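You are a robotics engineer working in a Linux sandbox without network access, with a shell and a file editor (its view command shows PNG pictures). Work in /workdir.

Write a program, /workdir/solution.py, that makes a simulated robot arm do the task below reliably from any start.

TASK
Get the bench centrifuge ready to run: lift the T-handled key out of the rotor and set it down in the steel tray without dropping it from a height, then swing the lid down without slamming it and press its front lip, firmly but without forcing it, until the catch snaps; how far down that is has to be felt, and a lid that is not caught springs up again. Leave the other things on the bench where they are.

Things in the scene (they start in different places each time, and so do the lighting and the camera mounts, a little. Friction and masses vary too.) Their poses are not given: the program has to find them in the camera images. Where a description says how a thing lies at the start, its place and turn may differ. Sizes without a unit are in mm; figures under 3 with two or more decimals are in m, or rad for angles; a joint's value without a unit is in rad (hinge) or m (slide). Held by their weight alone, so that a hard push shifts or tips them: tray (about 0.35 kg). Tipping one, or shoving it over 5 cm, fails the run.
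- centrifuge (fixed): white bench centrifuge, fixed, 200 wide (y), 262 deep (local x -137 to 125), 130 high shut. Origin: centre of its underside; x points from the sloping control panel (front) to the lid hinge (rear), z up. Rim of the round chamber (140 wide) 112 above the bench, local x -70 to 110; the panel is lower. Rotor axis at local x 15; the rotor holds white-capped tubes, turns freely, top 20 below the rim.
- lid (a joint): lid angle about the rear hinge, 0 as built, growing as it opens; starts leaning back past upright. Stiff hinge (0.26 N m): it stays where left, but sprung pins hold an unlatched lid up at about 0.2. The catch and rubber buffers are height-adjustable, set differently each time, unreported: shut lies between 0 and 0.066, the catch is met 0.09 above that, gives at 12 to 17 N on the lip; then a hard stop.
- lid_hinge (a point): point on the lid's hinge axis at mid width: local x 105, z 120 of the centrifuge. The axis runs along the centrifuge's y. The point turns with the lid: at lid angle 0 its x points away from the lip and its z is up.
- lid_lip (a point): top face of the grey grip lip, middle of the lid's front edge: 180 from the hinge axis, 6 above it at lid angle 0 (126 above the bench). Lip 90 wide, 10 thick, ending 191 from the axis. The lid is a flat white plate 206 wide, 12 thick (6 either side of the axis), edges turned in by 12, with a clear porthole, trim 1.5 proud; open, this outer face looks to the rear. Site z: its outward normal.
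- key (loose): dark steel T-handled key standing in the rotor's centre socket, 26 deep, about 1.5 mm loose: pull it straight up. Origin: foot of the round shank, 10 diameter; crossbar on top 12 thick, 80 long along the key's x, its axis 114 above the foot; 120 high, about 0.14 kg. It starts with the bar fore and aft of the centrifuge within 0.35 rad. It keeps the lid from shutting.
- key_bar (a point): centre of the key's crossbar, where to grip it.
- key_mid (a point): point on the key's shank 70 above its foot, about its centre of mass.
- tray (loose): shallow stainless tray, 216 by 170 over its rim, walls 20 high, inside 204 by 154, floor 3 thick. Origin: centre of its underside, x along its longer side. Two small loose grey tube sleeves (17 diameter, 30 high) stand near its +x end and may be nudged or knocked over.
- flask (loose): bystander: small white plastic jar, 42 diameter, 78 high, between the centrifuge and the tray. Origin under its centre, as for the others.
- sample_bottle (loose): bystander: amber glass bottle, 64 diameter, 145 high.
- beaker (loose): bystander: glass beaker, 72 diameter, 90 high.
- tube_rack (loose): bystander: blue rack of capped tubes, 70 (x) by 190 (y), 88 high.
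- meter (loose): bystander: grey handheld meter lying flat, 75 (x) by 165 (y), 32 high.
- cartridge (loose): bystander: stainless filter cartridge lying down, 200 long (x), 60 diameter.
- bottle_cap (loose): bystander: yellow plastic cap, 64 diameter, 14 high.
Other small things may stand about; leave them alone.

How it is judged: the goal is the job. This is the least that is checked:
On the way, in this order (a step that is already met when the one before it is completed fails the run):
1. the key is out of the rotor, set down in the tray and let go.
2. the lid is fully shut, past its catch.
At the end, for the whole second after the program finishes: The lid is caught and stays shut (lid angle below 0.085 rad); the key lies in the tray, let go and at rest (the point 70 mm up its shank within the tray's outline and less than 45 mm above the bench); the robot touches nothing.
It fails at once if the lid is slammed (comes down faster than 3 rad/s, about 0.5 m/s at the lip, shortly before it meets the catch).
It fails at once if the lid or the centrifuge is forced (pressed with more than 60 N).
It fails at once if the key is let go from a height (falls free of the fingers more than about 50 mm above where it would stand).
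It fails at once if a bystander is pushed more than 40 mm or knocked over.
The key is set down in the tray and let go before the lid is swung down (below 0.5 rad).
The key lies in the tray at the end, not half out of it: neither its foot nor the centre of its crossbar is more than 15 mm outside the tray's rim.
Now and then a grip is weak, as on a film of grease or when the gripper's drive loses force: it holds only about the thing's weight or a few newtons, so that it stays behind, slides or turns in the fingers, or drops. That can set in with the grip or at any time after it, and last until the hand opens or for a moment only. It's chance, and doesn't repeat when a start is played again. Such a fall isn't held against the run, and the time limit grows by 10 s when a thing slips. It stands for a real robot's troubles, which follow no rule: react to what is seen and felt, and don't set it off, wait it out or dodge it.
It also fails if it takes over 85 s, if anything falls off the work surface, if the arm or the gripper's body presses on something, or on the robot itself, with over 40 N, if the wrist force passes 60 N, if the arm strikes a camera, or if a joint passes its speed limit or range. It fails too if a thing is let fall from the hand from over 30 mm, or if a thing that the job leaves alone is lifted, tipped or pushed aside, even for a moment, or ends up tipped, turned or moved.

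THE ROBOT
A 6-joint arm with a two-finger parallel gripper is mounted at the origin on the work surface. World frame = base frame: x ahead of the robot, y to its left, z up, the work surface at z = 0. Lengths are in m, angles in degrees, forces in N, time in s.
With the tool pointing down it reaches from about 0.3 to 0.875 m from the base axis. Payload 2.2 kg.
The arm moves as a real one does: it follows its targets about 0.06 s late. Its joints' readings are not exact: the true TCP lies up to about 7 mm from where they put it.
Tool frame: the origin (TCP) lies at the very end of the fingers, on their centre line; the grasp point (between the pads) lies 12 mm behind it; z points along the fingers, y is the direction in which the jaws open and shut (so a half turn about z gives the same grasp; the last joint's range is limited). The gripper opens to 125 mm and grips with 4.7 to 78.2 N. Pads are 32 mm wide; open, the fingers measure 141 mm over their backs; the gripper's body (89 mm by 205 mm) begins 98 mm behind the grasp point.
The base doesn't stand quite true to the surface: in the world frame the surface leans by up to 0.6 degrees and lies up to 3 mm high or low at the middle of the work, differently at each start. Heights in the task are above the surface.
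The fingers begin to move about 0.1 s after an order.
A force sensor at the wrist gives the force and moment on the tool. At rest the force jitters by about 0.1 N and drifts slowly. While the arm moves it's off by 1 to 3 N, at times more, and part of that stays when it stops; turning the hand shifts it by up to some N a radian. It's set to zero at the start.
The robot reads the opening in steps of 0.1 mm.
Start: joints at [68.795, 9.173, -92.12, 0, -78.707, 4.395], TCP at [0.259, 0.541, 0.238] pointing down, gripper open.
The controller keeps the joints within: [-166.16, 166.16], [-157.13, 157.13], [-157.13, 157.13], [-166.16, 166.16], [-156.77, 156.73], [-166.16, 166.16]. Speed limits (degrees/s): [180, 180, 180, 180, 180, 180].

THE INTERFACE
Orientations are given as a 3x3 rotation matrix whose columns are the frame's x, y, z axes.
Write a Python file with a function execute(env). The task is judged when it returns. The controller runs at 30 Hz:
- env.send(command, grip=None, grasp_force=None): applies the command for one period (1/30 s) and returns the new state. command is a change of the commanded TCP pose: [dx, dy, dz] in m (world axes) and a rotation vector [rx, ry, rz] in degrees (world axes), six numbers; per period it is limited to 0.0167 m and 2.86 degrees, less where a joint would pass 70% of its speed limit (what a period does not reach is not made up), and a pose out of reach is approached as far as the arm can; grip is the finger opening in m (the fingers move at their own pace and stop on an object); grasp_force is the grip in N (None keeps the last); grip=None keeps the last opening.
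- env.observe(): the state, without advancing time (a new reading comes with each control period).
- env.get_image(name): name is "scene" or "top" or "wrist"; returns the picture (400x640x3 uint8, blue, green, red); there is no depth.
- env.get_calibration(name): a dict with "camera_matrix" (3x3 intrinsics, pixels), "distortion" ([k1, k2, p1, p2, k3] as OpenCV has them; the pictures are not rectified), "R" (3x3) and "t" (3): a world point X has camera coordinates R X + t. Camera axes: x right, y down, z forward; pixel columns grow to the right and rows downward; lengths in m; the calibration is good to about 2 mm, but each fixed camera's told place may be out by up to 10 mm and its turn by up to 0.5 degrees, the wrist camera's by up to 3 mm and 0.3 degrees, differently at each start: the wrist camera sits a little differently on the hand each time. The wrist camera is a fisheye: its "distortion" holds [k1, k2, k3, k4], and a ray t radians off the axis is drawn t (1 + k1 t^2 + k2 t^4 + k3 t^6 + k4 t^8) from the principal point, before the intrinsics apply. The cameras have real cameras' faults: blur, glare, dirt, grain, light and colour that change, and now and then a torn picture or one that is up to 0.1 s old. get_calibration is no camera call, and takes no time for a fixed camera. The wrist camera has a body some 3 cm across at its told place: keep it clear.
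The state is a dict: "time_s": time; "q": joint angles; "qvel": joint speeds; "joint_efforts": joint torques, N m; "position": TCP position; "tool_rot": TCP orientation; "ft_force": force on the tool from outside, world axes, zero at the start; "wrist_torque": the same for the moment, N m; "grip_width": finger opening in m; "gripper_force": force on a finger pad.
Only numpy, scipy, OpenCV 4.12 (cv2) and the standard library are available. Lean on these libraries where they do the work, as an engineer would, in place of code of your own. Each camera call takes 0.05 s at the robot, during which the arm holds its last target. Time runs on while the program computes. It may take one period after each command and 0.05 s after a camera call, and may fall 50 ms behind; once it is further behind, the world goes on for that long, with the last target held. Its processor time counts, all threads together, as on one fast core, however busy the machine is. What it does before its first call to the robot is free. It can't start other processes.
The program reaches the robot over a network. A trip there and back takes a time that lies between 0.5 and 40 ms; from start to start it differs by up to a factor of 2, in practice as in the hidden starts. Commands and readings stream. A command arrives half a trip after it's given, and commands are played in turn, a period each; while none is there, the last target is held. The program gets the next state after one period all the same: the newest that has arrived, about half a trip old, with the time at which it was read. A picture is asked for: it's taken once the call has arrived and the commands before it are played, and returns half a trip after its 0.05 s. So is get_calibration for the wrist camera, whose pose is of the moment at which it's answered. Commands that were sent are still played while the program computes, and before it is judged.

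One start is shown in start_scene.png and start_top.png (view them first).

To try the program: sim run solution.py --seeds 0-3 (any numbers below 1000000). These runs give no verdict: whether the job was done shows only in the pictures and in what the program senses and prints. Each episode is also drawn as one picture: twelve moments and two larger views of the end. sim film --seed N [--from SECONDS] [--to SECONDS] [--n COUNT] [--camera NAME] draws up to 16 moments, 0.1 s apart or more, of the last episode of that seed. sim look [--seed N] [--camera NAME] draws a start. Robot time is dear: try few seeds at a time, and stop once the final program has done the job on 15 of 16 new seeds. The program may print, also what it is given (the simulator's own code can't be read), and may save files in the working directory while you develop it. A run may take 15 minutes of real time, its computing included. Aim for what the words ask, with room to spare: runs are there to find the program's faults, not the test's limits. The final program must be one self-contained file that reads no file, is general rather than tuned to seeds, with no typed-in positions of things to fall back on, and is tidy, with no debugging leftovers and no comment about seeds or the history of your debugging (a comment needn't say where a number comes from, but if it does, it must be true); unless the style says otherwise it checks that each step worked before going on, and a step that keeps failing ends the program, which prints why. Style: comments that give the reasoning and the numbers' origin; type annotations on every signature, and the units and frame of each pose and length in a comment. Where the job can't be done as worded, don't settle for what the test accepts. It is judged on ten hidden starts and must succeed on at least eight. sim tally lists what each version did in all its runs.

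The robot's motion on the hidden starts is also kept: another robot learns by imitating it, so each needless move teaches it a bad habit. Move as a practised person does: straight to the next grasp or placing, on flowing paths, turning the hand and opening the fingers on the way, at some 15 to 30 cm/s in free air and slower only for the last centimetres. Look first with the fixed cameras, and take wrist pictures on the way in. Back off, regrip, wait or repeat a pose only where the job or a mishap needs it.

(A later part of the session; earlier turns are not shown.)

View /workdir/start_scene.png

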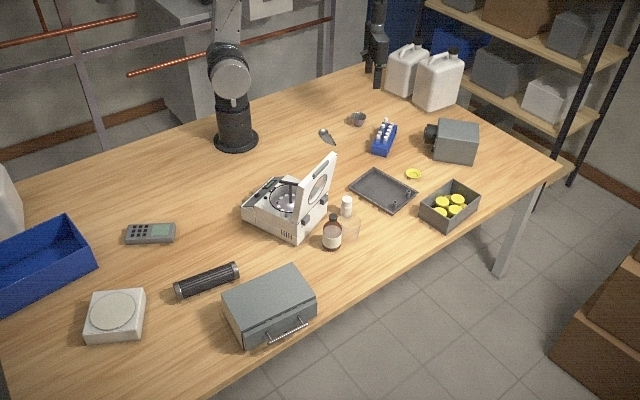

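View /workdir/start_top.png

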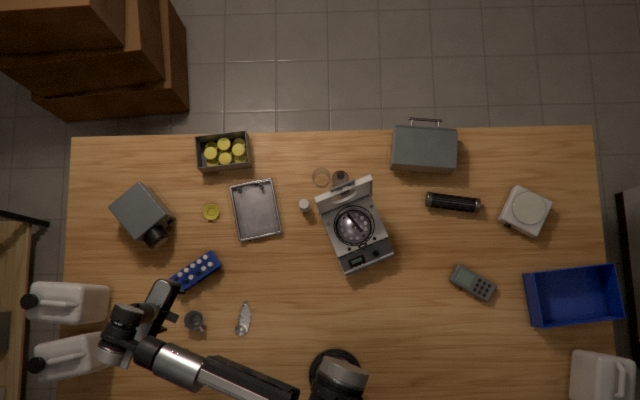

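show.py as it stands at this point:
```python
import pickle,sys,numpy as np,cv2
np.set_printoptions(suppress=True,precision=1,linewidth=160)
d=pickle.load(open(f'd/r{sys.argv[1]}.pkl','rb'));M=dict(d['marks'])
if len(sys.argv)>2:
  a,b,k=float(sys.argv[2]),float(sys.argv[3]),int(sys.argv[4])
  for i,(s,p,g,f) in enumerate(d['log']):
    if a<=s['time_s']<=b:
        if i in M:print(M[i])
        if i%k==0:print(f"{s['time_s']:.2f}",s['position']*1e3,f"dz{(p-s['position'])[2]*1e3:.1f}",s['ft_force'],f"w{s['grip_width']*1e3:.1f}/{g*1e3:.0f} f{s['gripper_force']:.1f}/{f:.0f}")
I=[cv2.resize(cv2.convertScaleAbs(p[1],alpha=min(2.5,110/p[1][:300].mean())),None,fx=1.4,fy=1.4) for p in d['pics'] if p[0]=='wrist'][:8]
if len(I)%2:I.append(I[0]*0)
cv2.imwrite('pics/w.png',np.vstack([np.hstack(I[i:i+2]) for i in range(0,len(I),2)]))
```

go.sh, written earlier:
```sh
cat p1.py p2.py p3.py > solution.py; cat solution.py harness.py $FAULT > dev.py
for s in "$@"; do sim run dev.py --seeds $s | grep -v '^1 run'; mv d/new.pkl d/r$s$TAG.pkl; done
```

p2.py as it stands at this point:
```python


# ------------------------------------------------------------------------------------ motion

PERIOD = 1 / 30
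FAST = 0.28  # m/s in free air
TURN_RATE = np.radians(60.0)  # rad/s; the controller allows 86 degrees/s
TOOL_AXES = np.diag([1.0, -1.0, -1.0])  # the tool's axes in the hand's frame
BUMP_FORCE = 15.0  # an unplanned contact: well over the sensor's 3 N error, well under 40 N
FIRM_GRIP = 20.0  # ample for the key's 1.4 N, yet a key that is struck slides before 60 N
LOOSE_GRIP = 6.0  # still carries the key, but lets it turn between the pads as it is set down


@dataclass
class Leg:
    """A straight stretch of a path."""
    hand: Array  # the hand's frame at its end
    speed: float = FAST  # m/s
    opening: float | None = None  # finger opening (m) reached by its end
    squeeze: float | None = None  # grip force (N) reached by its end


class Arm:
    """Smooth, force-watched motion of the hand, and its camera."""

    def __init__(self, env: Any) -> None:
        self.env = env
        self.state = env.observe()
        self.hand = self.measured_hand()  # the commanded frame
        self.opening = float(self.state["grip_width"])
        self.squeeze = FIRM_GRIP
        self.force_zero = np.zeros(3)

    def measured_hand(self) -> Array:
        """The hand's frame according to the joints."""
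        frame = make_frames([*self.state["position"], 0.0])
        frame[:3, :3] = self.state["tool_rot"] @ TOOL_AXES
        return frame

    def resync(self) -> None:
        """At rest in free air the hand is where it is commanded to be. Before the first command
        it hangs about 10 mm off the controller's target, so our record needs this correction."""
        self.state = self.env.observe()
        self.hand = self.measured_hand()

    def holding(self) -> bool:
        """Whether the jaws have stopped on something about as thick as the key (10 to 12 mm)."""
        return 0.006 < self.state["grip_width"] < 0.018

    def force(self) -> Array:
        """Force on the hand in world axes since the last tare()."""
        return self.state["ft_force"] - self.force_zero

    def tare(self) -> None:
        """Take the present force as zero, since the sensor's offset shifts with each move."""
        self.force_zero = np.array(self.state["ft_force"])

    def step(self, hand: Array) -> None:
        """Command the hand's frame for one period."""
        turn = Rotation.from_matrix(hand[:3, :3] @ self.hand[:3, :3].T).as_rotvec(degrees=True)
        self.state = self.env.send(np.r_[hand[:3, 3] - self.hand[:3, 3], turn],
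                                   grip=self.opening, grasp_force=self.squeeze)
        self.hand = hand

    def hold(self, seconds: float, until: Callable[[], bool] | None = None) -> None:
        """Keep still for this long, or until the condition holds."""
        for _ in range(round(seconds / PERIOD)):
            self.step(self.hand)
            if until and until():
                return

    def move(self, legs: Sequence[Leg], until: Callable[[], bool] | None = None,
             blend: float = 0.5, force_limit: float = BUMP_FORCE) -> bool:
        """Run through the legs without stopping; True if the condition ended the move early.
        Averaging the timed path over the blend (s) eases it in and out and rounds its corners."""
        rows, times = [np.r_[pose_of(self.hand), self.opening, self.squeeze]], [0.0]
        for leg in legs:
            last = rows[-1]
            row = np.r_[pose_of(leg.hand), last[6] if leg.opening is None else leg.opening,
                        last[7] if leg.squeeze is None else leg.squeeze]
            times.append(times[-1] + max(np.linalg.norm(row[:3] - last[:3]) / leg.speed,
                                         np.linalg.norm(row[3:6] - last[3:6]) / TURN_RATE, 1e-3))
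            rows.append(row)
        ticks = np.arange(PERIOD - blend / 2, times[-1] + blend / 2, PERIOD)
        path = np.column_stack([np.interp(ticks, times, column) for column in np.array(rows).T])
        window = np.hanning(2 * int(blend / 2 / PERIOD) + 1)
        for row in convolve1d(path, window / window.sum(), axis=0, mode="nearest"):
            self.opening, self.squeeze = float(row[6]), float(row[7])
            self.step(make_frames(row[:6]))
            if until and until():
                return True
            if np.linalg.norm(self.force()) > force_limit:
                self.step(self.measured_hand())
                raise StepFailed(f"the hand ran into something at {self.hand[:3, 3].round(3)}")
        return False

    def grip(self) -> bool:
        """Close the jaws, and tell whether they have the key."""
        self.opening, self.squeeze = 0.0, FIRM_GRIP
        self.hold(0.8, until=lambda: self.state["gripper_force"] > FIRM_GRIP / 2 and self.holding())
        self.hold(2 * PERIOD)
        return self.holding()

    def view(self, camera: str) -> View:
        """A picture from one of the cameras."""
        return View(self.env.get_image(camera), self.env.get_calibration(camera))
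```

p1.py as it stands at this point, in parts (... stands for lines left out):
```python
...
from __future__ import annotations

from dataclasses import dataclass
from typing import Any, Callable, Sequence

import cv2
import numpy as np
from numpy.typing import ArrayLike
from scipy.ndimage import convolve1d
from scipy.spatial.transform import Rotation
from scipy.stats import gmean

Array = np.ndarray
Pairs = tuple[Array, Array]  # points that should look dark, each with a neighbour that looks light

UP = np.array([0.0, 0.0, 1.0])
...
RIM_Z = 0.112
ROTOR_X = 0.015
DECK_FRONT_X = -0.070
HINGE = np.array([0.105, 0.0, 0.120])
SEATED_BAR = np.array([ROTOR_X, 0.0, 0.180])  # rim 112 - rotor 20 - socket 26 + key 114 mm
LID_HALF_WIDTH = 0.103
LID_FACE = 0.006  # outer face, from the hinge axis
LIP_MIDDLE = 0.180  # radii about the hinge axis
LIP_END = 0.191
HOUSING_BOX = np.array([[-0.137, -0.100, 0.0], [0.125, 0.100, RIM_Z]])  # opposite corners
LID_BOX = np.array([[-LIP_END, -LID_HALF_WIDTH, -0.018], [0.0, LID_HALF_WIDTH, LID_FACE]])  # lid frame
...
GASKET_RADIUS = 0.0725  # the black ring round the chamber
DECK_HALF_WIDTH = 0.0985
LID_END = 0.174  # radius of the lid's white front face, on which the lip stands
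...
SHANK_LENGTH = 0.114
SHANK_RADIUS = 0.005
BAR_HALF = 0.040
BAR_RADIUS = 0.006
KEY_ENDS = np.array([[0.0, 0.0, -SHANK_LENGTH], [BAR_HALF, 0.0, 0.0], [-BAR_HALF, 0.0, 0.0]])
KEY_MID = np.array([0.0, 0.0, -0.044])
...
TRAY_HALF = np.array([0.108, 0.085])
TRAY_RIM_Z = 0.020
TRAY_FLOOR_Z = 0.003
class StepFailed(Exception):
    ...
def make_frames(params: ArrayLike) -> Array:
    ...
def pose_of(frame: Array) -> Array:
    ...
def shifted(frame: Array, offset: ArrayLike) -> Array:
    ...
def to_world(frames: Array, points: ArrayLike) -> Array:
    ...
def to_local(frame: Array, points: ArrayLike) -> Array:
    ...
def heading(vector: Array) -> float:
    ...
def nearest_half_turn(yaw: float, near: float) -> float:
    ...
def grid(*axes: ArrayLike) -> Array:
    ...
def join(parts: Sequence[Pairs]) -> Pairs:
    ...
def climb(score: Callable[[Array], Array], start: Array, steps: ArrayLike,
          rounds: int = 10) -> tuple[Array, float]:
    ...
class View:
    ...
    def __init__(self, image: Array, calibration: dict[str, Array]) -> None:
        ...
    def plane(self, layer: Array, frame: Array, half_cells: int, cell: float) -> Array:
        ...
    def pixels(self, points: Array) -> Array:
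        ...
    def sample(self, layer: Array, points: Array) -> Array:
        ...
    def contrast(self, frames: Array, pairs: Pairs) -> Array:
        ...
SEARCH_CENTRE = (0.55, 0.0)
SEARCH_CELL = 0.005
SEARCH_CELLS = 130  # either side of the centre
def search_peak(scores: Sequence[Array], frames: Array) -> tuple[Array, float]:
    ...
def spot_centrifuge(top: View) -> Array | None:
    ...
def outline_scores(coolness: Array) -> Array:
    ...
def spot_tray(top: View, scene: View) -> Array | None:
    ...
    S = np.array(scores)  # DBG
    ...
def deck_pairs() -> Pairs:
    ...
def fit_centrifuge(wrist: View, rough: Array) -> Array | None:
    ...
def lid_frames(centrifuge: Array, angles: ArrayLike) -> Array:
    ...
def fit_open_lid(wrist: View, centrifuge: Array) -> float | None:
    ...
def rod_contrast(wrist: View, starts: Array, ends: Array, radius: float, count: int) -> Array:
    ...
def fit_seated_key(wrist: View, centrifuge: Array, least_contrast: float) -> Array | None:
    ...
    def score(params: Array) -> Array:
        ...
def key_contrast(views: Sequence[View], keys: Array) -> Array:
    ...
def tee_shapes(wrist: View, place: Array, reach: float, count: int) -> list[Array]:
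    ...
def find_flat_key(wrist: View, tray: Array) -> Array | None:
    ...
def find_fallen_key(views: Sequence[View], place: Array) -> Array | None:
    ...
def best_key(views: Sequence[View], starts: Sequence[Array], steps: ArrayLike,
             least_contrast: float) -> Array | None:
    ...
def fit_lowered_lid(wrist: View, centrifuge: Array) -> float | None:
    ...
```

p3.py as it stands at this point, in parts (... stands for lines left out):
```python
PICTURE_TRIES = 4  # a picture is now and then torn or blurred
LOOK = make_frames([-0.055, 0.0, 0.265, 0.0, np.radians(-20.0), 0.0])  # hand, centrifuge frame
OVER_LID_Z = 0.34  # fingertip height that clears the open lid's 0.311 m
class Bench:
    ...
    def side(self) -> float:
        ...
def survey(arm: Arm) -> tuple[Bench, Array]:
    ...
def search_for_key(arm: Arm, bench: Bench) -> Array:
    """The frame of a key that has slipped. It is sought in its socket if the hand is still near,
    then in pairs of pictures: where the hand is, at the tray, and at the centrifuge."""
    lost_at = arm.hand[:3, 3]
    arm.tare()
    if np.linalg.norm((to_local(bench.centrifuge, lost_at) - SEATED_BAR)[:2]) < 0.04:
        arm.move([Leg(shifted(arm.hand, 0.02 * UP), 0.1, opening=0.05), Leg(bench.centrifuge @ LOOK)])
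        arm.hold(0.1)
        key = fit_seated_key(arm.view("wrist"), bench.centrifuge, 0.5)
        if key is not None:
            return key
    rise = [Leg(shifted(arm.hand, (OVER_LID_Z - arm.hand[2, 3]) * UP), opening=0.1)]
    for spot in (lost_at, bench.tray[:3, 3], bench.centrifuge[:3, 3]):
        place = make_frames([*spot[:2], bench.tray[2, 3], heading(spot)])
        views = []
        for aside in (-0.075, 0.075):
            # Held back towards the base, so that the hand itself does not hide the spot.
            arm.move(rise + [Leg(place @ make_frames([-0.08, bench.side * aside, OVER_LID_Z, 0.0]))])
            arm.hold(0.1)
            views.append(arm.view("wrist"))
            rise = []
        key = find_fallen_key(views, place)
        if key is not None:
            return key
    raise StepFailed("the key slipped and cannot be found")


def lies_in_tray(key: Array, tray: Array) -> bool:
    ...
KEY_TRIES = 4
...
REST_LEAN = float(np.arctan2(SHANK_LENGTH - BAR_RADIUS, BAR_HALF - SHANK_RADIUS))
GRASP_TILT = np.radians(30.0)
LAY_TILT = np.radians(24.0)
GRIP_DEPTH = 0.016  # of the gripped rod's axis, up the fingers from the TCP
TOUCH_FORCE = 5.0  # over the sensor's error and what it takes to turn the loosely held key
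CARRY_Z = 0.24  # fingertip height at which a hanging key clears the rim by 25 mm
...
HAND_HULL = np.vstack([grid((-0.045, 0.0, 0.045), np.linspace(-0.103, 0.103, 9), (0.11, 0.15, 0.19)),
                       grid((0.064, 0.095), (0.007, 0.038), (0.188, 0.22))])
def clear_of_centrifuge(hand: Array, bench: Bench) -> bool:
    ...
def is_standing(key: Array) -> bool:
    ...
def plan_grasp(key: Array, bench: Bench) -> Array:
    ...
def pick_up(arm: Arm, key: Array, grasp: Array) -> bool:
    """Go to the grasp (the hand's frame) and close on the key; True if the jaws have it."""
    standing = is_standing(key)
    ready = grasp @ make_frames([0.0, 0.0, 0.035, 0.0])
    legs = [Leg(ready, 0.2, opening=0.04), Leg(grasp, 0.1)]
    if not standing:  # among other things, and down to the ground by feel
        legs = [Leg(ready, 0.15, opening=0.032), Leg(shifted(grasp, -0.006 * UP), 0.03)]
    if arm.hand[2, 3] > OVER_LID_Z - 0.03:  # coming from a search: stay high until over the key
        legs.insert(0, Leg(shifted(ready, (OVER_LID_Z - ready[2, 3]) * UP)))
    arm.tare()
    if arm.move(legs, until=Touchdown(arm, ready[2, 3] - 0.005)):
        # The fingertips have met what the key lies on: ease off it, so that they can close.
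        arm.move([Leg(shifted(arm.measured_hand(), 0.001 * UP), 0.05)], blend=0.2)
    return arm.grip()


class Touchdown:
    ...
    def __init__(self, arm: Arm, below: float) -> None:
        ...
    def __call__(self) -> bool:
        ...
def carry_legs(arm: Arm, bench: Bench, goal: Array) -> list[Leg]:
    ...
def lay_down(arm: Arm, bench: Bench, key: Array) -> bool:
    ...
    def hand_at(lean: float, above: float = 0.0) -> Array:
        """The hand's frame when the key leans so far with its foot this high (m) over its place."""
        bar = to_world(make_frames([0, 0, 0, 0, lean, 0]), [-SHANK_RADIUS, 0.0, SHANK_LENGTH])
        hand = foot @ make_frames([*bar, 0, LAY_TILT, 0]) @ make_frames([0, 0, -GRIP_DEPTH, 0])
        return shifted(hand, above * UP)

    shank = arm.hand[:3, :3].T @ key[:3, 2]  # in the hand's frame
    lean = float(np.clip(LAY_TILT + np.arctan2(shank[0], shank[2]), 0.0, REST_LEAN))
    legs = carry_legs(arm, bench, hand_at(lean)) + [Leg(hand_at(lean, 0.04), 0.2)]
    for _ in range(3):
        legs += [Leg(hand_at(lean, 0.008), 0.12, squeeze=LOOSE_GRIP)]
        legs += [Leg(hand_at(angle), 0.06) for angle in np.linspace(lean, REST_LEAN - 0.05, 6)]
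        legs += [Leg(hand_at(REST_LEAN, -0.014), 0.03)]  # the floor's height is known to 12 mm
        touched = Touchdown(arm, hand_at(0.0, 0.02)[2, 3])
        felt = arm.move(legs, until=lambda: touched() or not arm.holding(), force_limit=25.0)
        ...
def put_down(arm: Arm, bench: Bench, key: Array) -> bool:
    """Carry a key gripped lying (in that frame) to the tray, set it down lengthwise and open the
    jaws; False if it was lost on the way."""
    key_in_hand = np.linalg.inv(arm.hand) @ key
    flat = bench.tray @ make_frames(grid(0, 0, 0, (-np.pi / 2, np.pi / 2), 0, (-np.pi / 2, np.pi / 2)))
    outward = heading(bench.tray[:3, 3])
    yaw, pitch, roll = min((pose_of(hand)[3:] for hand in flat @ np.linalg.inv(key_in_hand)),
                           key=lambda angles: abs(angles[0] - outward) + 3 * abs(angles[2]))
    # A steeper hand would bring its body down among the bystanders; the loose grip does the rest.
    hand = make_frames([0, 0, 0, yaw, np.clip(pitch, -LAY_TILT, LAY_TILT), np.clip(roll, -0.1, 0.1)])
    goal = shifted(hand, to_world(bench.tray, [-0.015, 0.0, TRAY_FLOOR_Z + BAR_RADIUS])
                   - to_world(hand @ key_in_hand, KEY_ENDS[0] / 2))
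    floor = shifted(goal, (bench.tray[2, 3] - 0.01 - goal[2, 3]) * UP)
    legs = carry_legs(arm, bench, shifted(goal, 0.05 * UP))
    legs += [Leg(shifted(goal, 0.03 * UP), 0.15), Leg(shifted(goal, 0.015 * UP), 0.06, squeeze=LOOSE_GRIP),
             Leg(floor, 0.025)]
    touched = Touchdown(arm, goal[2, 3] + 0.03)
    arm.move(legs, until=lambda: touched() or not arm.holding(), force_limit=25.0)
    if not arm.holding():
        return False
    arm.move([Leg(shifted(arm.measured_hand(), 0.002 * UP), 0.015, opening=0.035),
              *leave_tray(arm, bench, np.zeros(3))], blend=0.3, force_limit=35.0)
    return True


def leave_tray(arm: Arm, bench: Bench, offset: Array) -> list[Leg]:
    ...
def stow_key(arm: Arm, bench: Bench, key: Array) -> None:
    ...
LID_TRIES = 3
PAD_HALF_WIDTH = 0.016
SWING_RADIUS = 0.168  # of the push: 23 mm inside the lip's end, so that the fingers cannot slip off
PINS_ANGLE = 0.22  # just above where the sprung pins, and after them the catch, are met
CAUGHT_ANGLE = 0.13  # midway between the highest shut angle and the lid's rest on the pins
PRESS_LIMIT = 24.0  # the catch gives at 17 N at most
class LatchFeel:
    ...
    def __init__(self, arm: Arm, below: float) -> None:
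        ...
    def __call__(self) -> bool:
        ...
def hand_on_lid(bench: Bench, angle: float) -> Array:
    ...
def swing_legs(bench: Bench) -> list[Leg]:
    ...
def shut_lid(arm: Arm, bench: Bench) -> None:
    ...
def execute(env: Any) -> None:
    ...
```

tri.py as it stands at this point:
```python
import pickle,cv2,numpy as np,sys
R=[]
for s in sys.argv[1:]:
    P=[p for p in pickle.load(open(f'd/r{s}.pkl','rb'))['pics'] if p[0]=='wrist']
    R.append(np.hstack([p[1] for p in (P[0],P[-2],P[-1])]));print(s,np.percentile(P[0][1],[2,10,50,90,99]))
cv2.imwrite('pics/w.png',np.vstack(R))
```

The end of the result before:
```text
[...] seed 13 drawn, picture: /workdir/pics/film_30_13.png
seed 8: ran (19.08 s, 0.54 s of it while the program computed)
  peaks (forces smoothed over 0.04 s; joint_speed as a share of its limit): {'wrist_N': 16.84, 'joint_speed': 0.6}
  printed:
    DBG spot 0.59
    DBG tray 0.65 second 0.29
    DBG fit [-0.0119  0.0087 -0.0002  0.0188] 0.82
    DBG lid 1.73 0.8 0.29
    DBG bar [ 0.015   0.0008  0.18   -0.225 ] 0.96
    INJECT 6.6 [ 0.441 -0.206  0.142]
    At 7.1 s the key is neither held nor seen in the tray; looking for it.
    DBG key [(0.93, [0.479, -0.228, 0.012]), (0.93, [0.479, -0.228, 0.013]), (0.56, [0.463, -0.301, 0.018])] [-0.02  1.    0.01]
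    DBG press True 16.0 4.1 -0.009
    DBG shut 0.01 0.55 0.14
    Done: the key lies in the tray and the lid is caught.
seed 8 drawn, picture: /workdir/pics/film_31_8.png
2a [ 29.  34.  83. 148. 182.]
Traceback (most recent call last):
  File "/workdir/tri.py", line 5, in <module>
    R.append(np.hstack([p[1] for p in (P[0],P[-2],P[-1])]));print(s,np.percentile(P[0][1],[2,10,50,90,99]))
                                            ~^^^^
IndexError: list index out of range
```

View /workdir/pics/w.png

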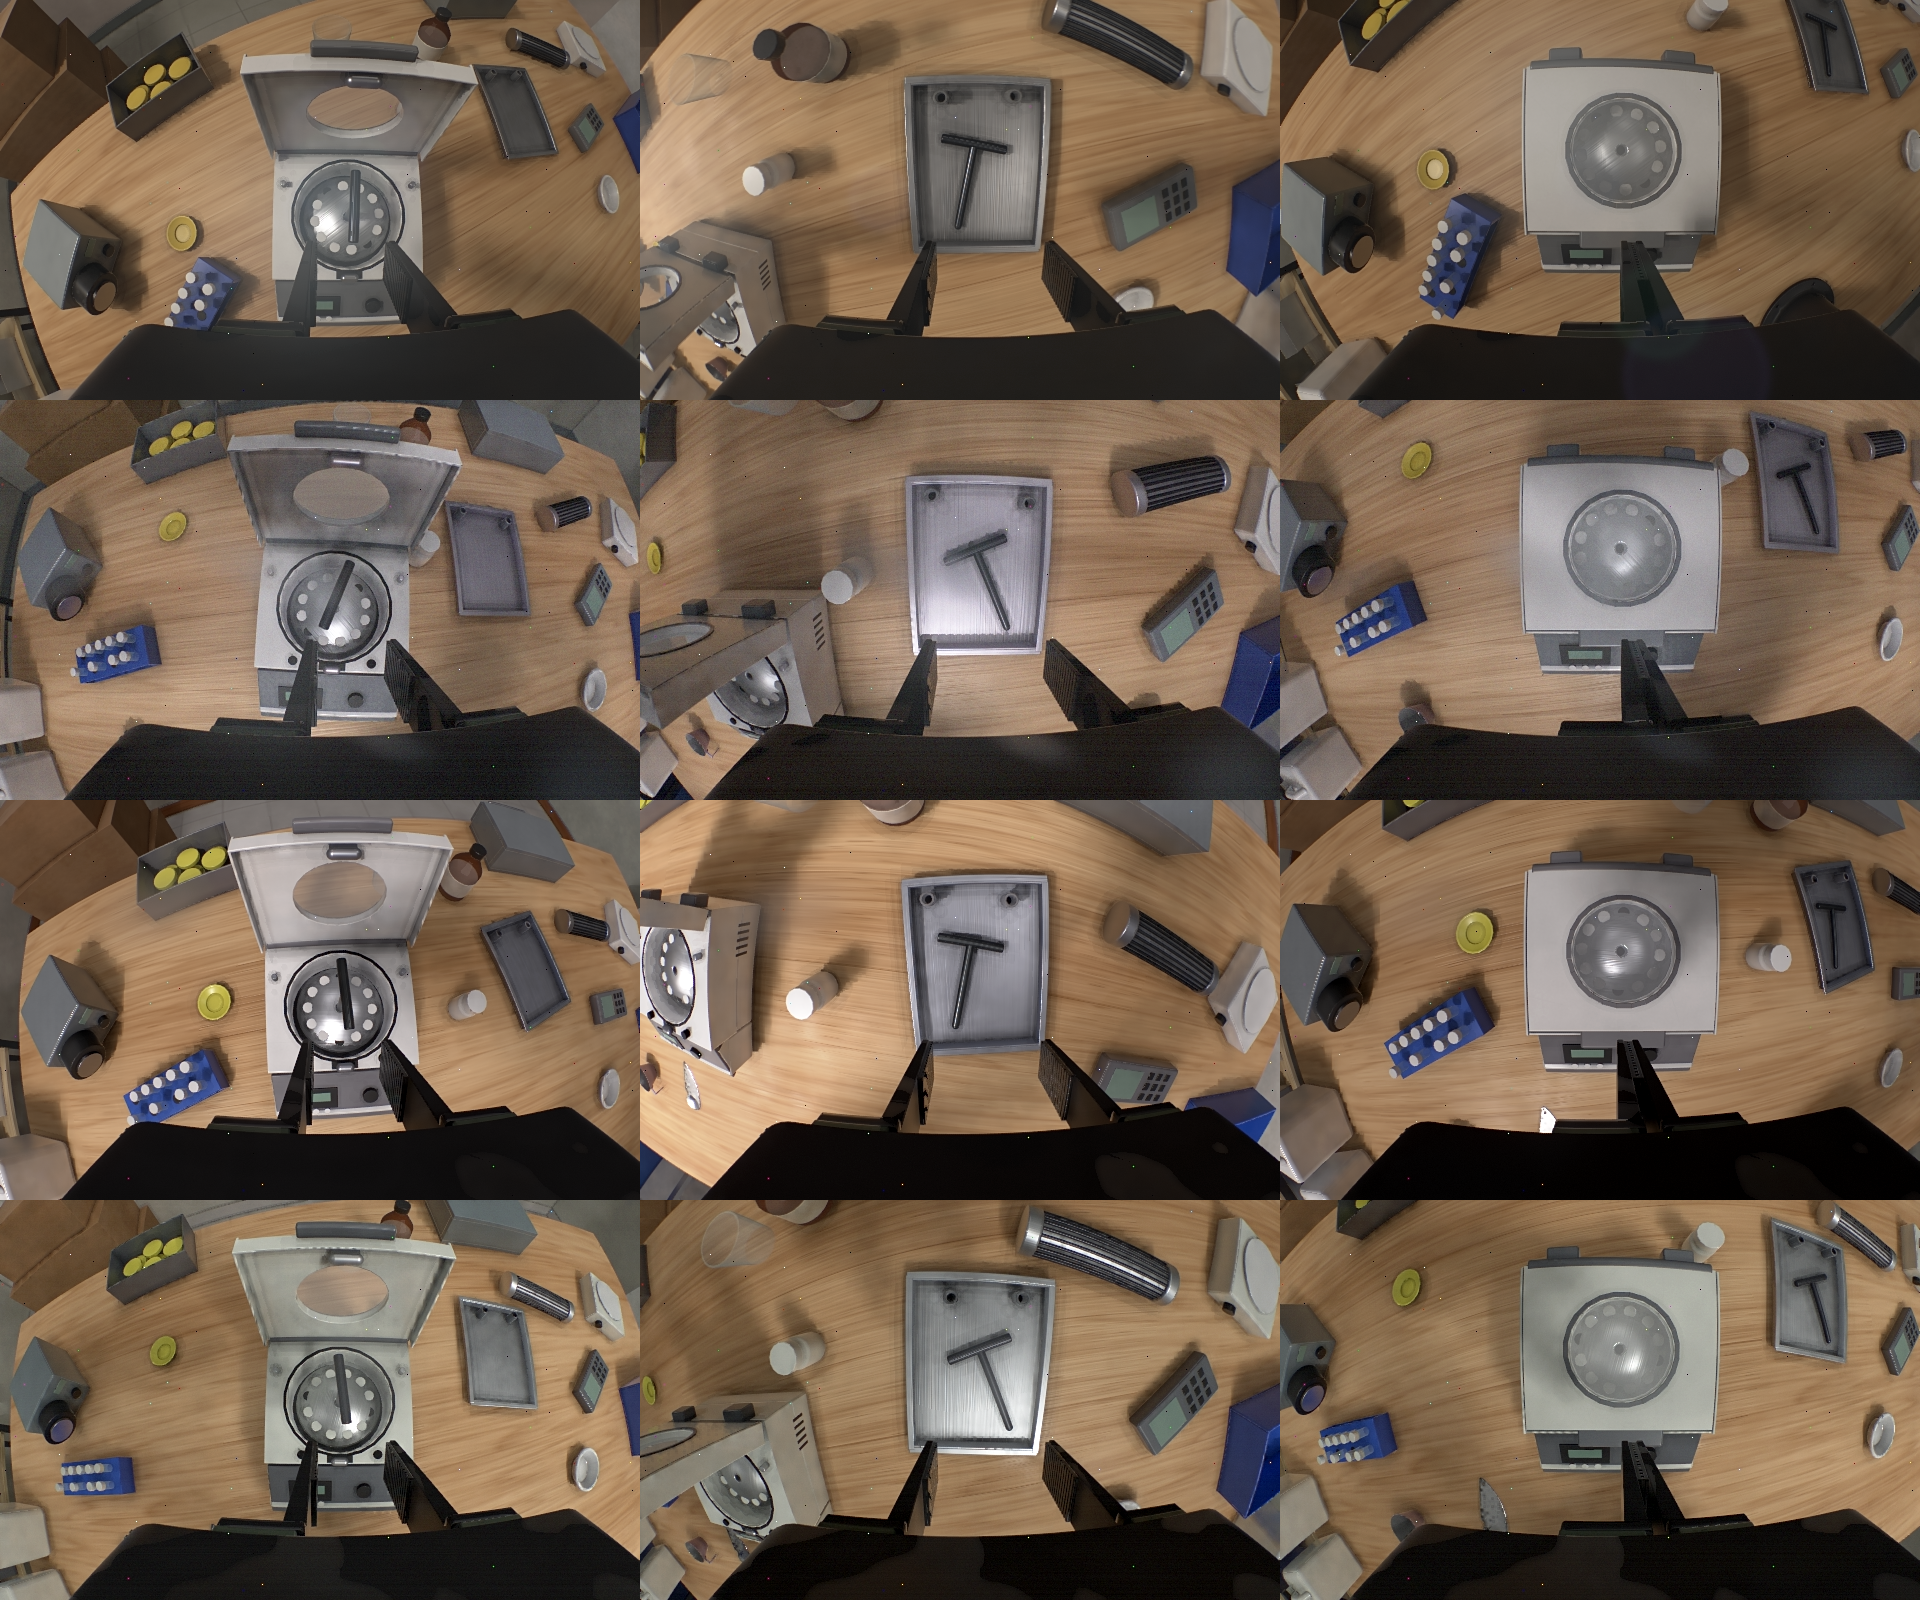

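```bash
cd /workdir; python3 - <<'E'
s=open('p2.py').read()
s=s.replace('''             blend: float = 0.5, force_limit: float = BUMP_FORCE) -> bool:''','''             blend: float = 0.5, force_limit: float = BUMP_FORCE, carrying: bool = False) -> bool:''')
s=s.replace('''rounds its corners."""''','''rounds its corners.
        When carrying, the hand brakes along its path as soon as the jaws are empty."""''')
s=s.replace('''        for row in convolve1d(path, window / window.sum(), axis=0, mode="nearest"):
''','''        path = make_interp_spline(ticks, convolve1d(path, window / window.sum(), 0, mode="nearest"), 1)
        clock, pace = ticks[0], 1.0
        while clock < ticks[-1] + 1e-6 and pace > 0:
            row = path(clock)
''')
s=s.replace('''.round(3)}")
''','''.round(3)}")
            if pace < 1 or (carrying and not self.holding()):
                pace -= 0.125
            clock += pace * PERIOD
''').replace("BUMP_FORCE = 15.0","BUMP_FORCE = 20.0")
open('p2.py','w').write(s)
s=open('p1.py').read()
s=s.replace("from scipy.ndimage","from scipy.interpolate import make_interp_spline\nfrom scipy.ndimage")
open('p1.py','w').write(s)
s=open('p3.py').read()
s=s.replace("until=lambda: touched() or not arm.holding(), force_limit=25.0","until=touched, carrying=True")
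s=s.replace("[:2]) < 0.04:","[:2]) < 0.12:").replace("0.001 * UP), 0.05)], blend=0.2)","0.001 * UP), 0.05)], blend=0.2, force_limit=50.0)")
open('p3.py','w').write(s)
E
cat > tri.py <<'E'
import pickle,cv2,numpy as np,sys
R=[];idx=eval(sys.argv[1])
for s in sys.argv[2:]:
    P=[p for p in pickle.load(open(f'd/r{s}.pkl','rb'))['pics'] if p[0]=='wrist']
    R.append(np.hstack([cv2.convertScaleAbs(p[1],alpha=min(2.5,110/p[1][:300].mean())) for p in [P[i%len(P)] for i in idx]]))
cv2.imwrite('pics/w.png',np.vstack(R))
E
. mk.sh; export FAULT=fault.py
(mk 0.2 0.5 0.014; TAG=a bash go.sh 2;  mk 0.95 0.2 0.014; TAG=b bash go.sh 6; mk 1.25 0.2 0.014; TAG=c bash go.sh 9;  mk 1.8 0.2 0.014; TAG=d bash go.sh 13;  mk 0.78 0.2 0.014; TAG=e bash go.sh 10) | grep -Ev 'drawn|DBG (spot|tray|fit|lid)|printed' ; python3 tri.py 1,2,3 2a 6b 9c 13d 10e
```

View /workdir/pics/w.png

```text
seed 2: ran (21.7 s, 0.19 s of it while the program computed)
  peaks (forces smoothed over 0.04 s; joint_speed as a share of its limit): {'wrist_N': 21.44, 'joint_speed': 0.48}
    DBG bar [ 0.015  0.001  0.18  -0.065] 0.64
    INJECT 4.4 [0.449 0.205 0.168]
    At 5.4 s the key is neither held nor seen in the tray; looking for it.
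    DBG bar [ 0.015   0.0085  0.18   -0.005 ] 0.51
    DBG lay True 0.0431
    DBG key [(0.83, [0.529, -0.26, 0.01]), (0.4, [0.406, -0.214, 0.01]), (0.5, [0.554, -0.194, 0.01])] [-0.  1.  0.]
    DBG press True 15.0 1.7 0.01
    DBG shut -0.01 0.53 0.25
    Done: the key lies in the tray and the lid is caught.
seed 6: ran (27.41 s, 0.66 s of it while the program computed)
  peaks (forces smoothed over 0.04 s; joint_speed as a share of its limit): {'wrist_N': 25.9, 'joint_speed': 0.56}
    DBG bar [ 0.015   0.0005  0.18   -0.34  ] 0.96
    INJECT 5.2 [0.437 0.116 0.245]
    At 5.8 s the key is neither held nor seen in the tray; looking for it.
    DBG key [(0.92, [0.54, -0.091, 0.034]), (0.92, [0.54, -0.091, 0.033]), (0.92, [0.54, -0.091, 0.034])] [ 0.06 -0.97  0.24]
    DBG key [(0.84, [0.45, -0.169, 0.014]), (0.43, [0.439, -0.244, 0.014]), (0.44, [0.443, -0.242, 0.014])] [ 0. -1.  0.]
    DBG press True 13.9 2.2 -0.017
    DBG shut -0.0 0.43 0.09
    Done: the key lies in the tray and the lid is caught.
seed 9: ran (38.37 s, 2.75 s of it while the program computed)
  peaks (forces smoothed over 0.04 s; joint_speed as a share of its limit): {'wrist_N': 13.61, 'joint_speed': 0.4}
    DBG bar [ 1.50e-02  2.00e-04  1.80e-01 -3.45e-01] 0.98
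    INJECT 6.4 [ 0.445 -0.001  0.244]
    At 7.0 s the key is neither held nor seen in the tray; looking for it.
    DBG key [(0.69, [0.567, 0.123, 0.011]), (0.69, [0.567, 0.123, 0.01]), (0.69, [0.567, 0.122, 0.008])] [ 0.07  0.98 -0.18]
    At 15.4 s the key is neither held nor seen in the tray; looking for it.
    DBG key [(0.6, [0.574, 0.105, 0.037]), (0.6, [0.574, 0.105, 0.039]), (0.44, [0.573, 0.097, -0.001])] [-0.06 -0.9   0.43]
    DBG key [(0.61, [0.573, 0.106, 0.032]), (0.62, [0.574, 0.105, 0.028]), (0.62, [0.574, 0.104, 0.027])] [-0.05 -0.93  0.36]
    At 27.0 s the key is neither held nor seen in the tray; looking for it.
    DBG key [(0.26, [0.451, -0.022, 0.104]), (0.32, [0.58, 0.083, 0.035]), (0.3, [0.443, -0.035, 0.08])] [-0.06 -0.24 -0.97]
    DBG key [(0.5, [0.579, 0.088, 0.041]), (0.46, [0.579, 0.081, 0.025]), (0.46, [0.579, 0.082, 0.027])] [0.06 0.83 0.56]
    DBG key [(0.31, [0.409, -0.084, 0.082]), (0.29, [0.51, -0.131, 0.066]), (0.3, [0.4, -0.117, 0.1])] [-0.31  0.93  0.2 ]
    Stopped: the key slipped and cannot be found.
seed 13: ran (30.64 s, 0.7 s of it while the program computed)
  peaks (forces smoothed over 0.04 s; joint_speed as a share of its limit): {'wrist_N': 17.36, 'joint_speed': 0.51}
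    DBG bar [ 0.015   0.0008  0.18   -0.3   ] 0.98
    INJECT 7.5 [ 0.556 -0.055  0.225]
    At 8.1 s the key is neither held nor seen in the tray; looking for it.
    DBG key [(0.92, [0.607, 0.113, 0.003]), (0.93, [0.607, 0.114, 0.004]), (0.39, [0.603, 0.391, -0.008])] [ 0.01  0.99 -0.14]
    DBG key [(0.94, [0.543, 0.328, 0.011]), (0.59, [0.562, 0.394, 0.011]), (0.59, [0.562, 0.395, 0.011])] [0. 1. 0.]
    DBG press True 9.7 0.5 0.016
    DBG shut 0.005 0.65 0.18
    Done: the key lies in the tray and the lid is caught.
seed 10: ran (26.71 s, 0.69 s of it while the program computed)
  peaks (forces smoothed over 0.04 s; joint_speed as a share of its limit): {'wrist_N': 21.79, 'joint_speed': 0.63}
    DBG bar [0.015  0.0002 0.18   0.055 ] 0.99
    INJECT 4.9 [0.518 0.19  0.221]
    At 5.6 s the key is neither held nor seen in the tray; looking for it.
    DBG key [(0.88, [0.505, 0.076, 0.117]), (0.78, [0.505, 0.076, 0.119]), (0.61, [0.506, 0.082, 0.08])] [-0.59  0.81 -0.01]
    DBG key [(0.85, [0.461, -0.234, 0.01]), (0.44, [0.449, -0.172, 0.01]), (0.42, [0.438, -0.243, 0.01])] [ 0. -1.  0.]
    DBG press True 16.6 3.9 0.044
    DBG shut 0.04 0.43 0.21
    Done: the key lies in the tray and the lid is caught.
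```

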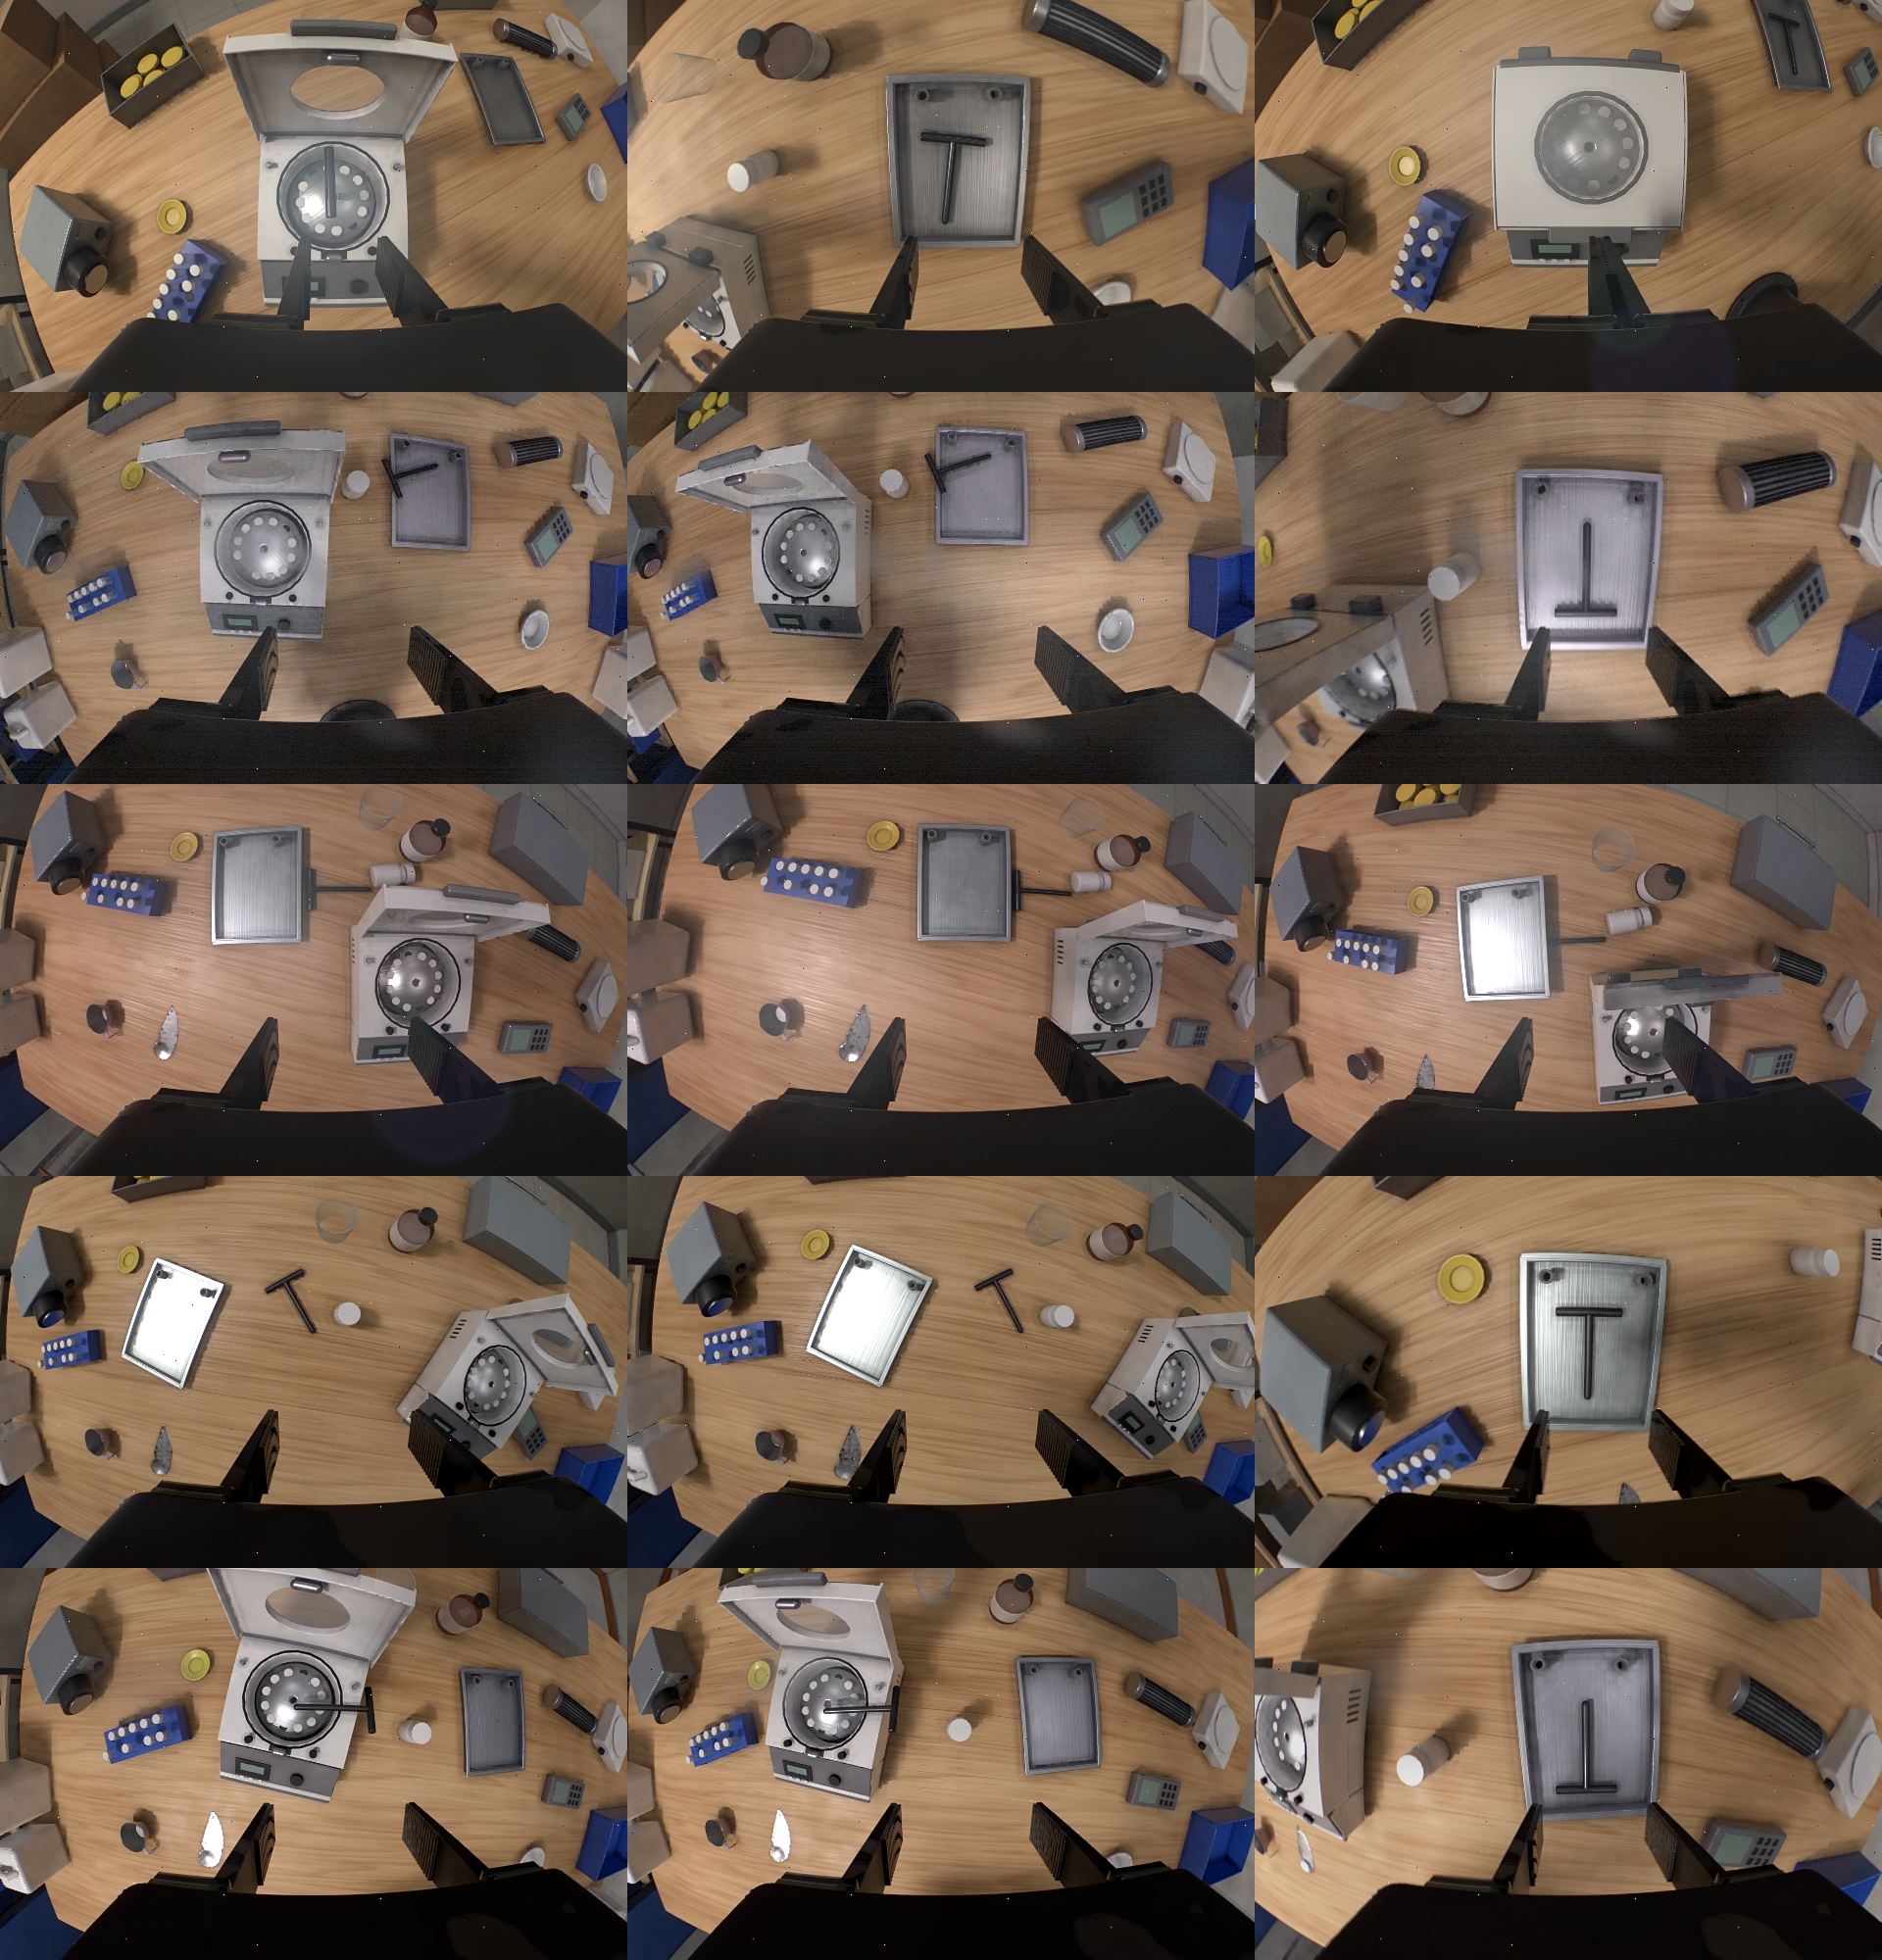

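```bash
cd /workdir; python3 show.py 9c 13.3 15.5 3;python3 show.py 9c 25.3 27.1 4; python3 -c "
import pickle,numpy as np
from scipy.spatial.transform import Rotation as R
for s,*_ in pickle.load(open('d/r9c.pkl','rb'))['log']:
    if abs(s['time_s']-15)<.02 or abs(s['time_s']-26.6)<.02:print(R.from_matrix(s['tool_rot']@np.diag([1,-1,-1])).as_euler('ZYX',degrees=True))"; python3 show.py 13d 13.5 17 4; sim film --seed 9 --from 13.5 --to 15.4 --n 4 --camera wrist
```

```text
13.33 [592.1 129.4  35.2] dz-14.1 [-0.5 -1.2 -1.1] w35.8/33 f0.0/20
13.43 [591.7 129.3  26.5] dz-10.8 [-0.9 -0.6 -1.3] w33.4/32 f0.0/20
13.53 [592.6 129.6  23.2] dz-10.7 [-0.3 -0.4 -0.5] w32.3/32 f0.0/20
13.63 [593.6 129.9  21.3] dz-11.8 [-0.1 -0.6 -0.2] w32.0/32 f0.0/20
13.73 [593.4 129.8  18.3] dz-11.8 [-0.1 -0.6 -0.3] w32.0/32 f0.0/20
13.83 [593.  129.7  14.9] dz-11.4 [-0.2 -0.5 -0.5] w32.0/32 f0.0/20
13.93 [592.9 129.6  11.7] dz-11.2 [-0.3 -0.9 -0.6] w32.0/32 f0.0/20
14.03 [592.8 129.6   8.6] dz-11.1 [-0.2 -0.4 -0.3] w32.0/32 f0.0/20
14.13 [592.8 129.6   5.5] dz-11.0 [-0.3 -0.5 -0.3] w32.0/32 f0.0/20
14.23 [592.9 129.7   3.7] dz-11.2 [-3.4 -0.2  9.3] w32.0/32 f3.5/20
14.33 [593.1 129.7   3.5] dz-9.4 [-3.2  0.2 13.1] w32.0/32 f4.9/20
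14.43 [593.  129.7   3.8] dz-8.0 [-1.7 -0.2  6.8] w32.0/32 f2.7/20
14.53 [593.  129.7   3.9] dz-8.2 [-1.2 -0.3  4.8] w32.0/0 f2.0/20
14.63 [593.5 129.1   4. ] dz-8.2 [ 0.2 -2.3  4.3] w24.4/0 f2.4/20
14.73 [593.6 129.8   4.4] dz-8.6 [-0.2 -0.2  4.4] w11.0/0 f19.8/20
14.83 [593.6 129.7   4.4] dz-8.6 [-0.5 -0.8  5.4] w11.1/0 f19.8/20
14.93 [593.6 129.7   4.4] dz-7.9 [-0.2 -0.7  5.1] w11.1/0 f19.8/20
15.03 [593.3 129.7   4.6] dz-4.5 [ 2.4  0.2 -2.7] w10.9/0 f17.1/20
15.13 [590.2 129.8   8.6] dz-0.8 [-0.9  1.5 -3.4] w3.1/0 f1.1/20
15.23 [590.9 129.6  17.7] dz-2.4 [-1.6 -0.8 -3.3] w2.8/0 f20.2/20
15.33 [593.3 130.3  26.7] dz-7.0 [-0.5 -0.6 -2.5] w2.9/0 f20.8/20
15.43 [594.  130.4  30.2] dz-10.0 [-0.4 -0.5 -2.4] w2.9/0 f21.1/20
25.37 [599.8 111.   25. ] dz-11.1 [-0.3 -0.8 -0.1] w32.0/32 f0.0/20
25.50 [599.7 111.   20.9] dz-11.0 [-0.3 -0.7 -0.1] w32.0/32 f0.0/20
25.63 [599.7 111.   16.9] dz-11.0 [-0.1 -0.6  0.1] w32.0/32 f0.0/20
25.77 [599.7 111.   12.9] dz-11.0 [-0.5 -0.9 -0.3] w32.0/32 f0.0/20
25.90 [599.7 111.    8.9] dz-10.9 [-0.6 -0.5  8.8] w32.0/32 f6.1/20
26.03 [600.1 111.1   8.9] dz-9.4 [-2.6 -0.6 12.4] w32.0/32 f6.4/20
26.17 [600.1 111.1   9.1] dz-8.1 [-0.8 -0.7  4.8] w32.0/0 f2.7/20
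26.30 [599.8 112.4   9.1] dz-8.2 [-1.5  2.8  6. ] w24.4/0 f3.5/20
26.43 [601.  111.6   9.8] dz-8.9 [-0.2  1.4  7.4] w3.8/0 f23.2/20
26.57 [600.9 111.8   9.9] dz-8.9 [-0.   0.8  6.7] w3.8/0 f23.1/20
26.70 [600.9 111.8   9.9] dz-8.9 [0.1 0.1 6.5] w3.8/0 f23.2/20
26.83 [600.9 111.8   9.9] dz-8.9 [0.1 0.3 6.5] w3.8/0 f23.2/20
26.97 [600.9 111.8   9.9] dz-8.9 [0.1 0.5 6.6] w3.8/0 f23.2/20
27.10 [600.9 111.8   9.9] dz-8.7 [-0.1  0.5  6.5] w3.8/0 f23.2/20
[ 1.48804066e+01 -8.46629963e-02  7.52499781e-03]
[14.58419786 -0.1443938   0.07344776]
13.61 [573.6  85.6 161.2] dz-18.6 [-0.1 -0.1 -1.7] w63.4/59 f0.0/20
13.74 [573.6  85.6 141.2] dz-18.6 [ 1.   0.3 -0.1] w59.1/54 f0.0/20
13.88 [573.7  85.6 121.2] dz-18.6 [ 0.2 -0.1  0.3] w54.6/50 f0.0/20
14.01 [573.7  85.7 101.2] dz-18.6 [0.3 0.2 0.2] w50.2/46 f0.0/20
14.14 [573.7  85.7  81.2] dz-18.6 [-0.1 -0.  -0.6] w45.9/41 f0.0/20
14.28 [573.7  85.7  61.2] dz-18.5 [ 0.2  0.1 -0.6] w41.5/37 f0.0/20
14.41 [573.3  85.6  41.7] dz-16.0 [ 0.5  0.5 -0.8] w37.2/33 f0.0/20
14.54 [572.5  85.4  28. ] dz-11.2 [ 0.3  0.3 -1.8] w33.7/32 f0.0/20
14.68 [573.7  85.7  23.3] dz-11.0 [ 0.5  0.2 -0.6] w32.2/32 f0.0/20
14.81 [574.5  85.9  20.3] dz-11.9 [ 0.3 -0.  -0.2] w32.0/32 f0.0/20
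14.94 [573.9  85.7  15.8] dz-11.4 [ 0.3 -0.1 -0.4] w32.0/32 f0.0/20
15.07 [573.7  85.7  11.6] dz-11.2 [ 0.1 -0.1 -0.2] w32.0/32 f0.0/20
15.21 [573.6  85.7   7.5] dz-11.1 [ 0.1 -0.1 -0.5] w32.0/32 f0.0/20
15.34 [573.6  85.6   3.4] dz-11.0 [ 0.2  0.1 -0.1] w32.0/32 f0.0/20
15.47 [573.6  85.6  -0.6] dz-11.0 [ 0.5  0.2 -0.4] w32.0/32 f0.0/20
15.61 [574.1  85.7  -3.3] dz-11.4 [-2.3  0.5 16.6] w32.0/32 f9.6/20
15.74 [574.1  85.7  -3.2] dz-8.8 [-2.9 -0.1 16.1] w32.0/32 f8.3/20
15.88 [574.1  85.7  -3.1] dz-8.3 [0.3 0.2 2.7] w32.0/0 f1.6/20
16.01 [572.4  86.9  -3.3] dz-8.1 [-4.   5.7  4.2] w17.1/0 f4.7/20
16.14 [573.   85.8  -3.3] dz-8.1 [0.  0.7 1.2] w9.6/0 f20.5/20
16.27 [573.   85.8  -3.2] dz-7.4 [ 0.3  1.2 -0.3] w9.6/0 f20.0/20
16.41 [571.9  84.9  -1.6] dz-3.3 [-0.1  0.1 -3.2] w9.6/0 f19.9/20
16.54 [572.7  84.9   8.6] dz-1.3 [ 0.1  0.3 -2.8] w9.6/0 f19.9/20
16.68 [573.8  85.1  24.5] dz0.2 [ 0.7  0.4 -2.1] w9.6/0 f19.9/20
16.81 [573.3  84.9  45.3] dz3.4 [ 0.7  0.1 -3.1] w9.6/0 f19.9/20
16.94 [574.   85.1  72. ] dz3.3 [ 1.4 -0.2 -1.9] w9.6/0 f20.0/20
picture: /workdir/pics/part_3_9.png
```

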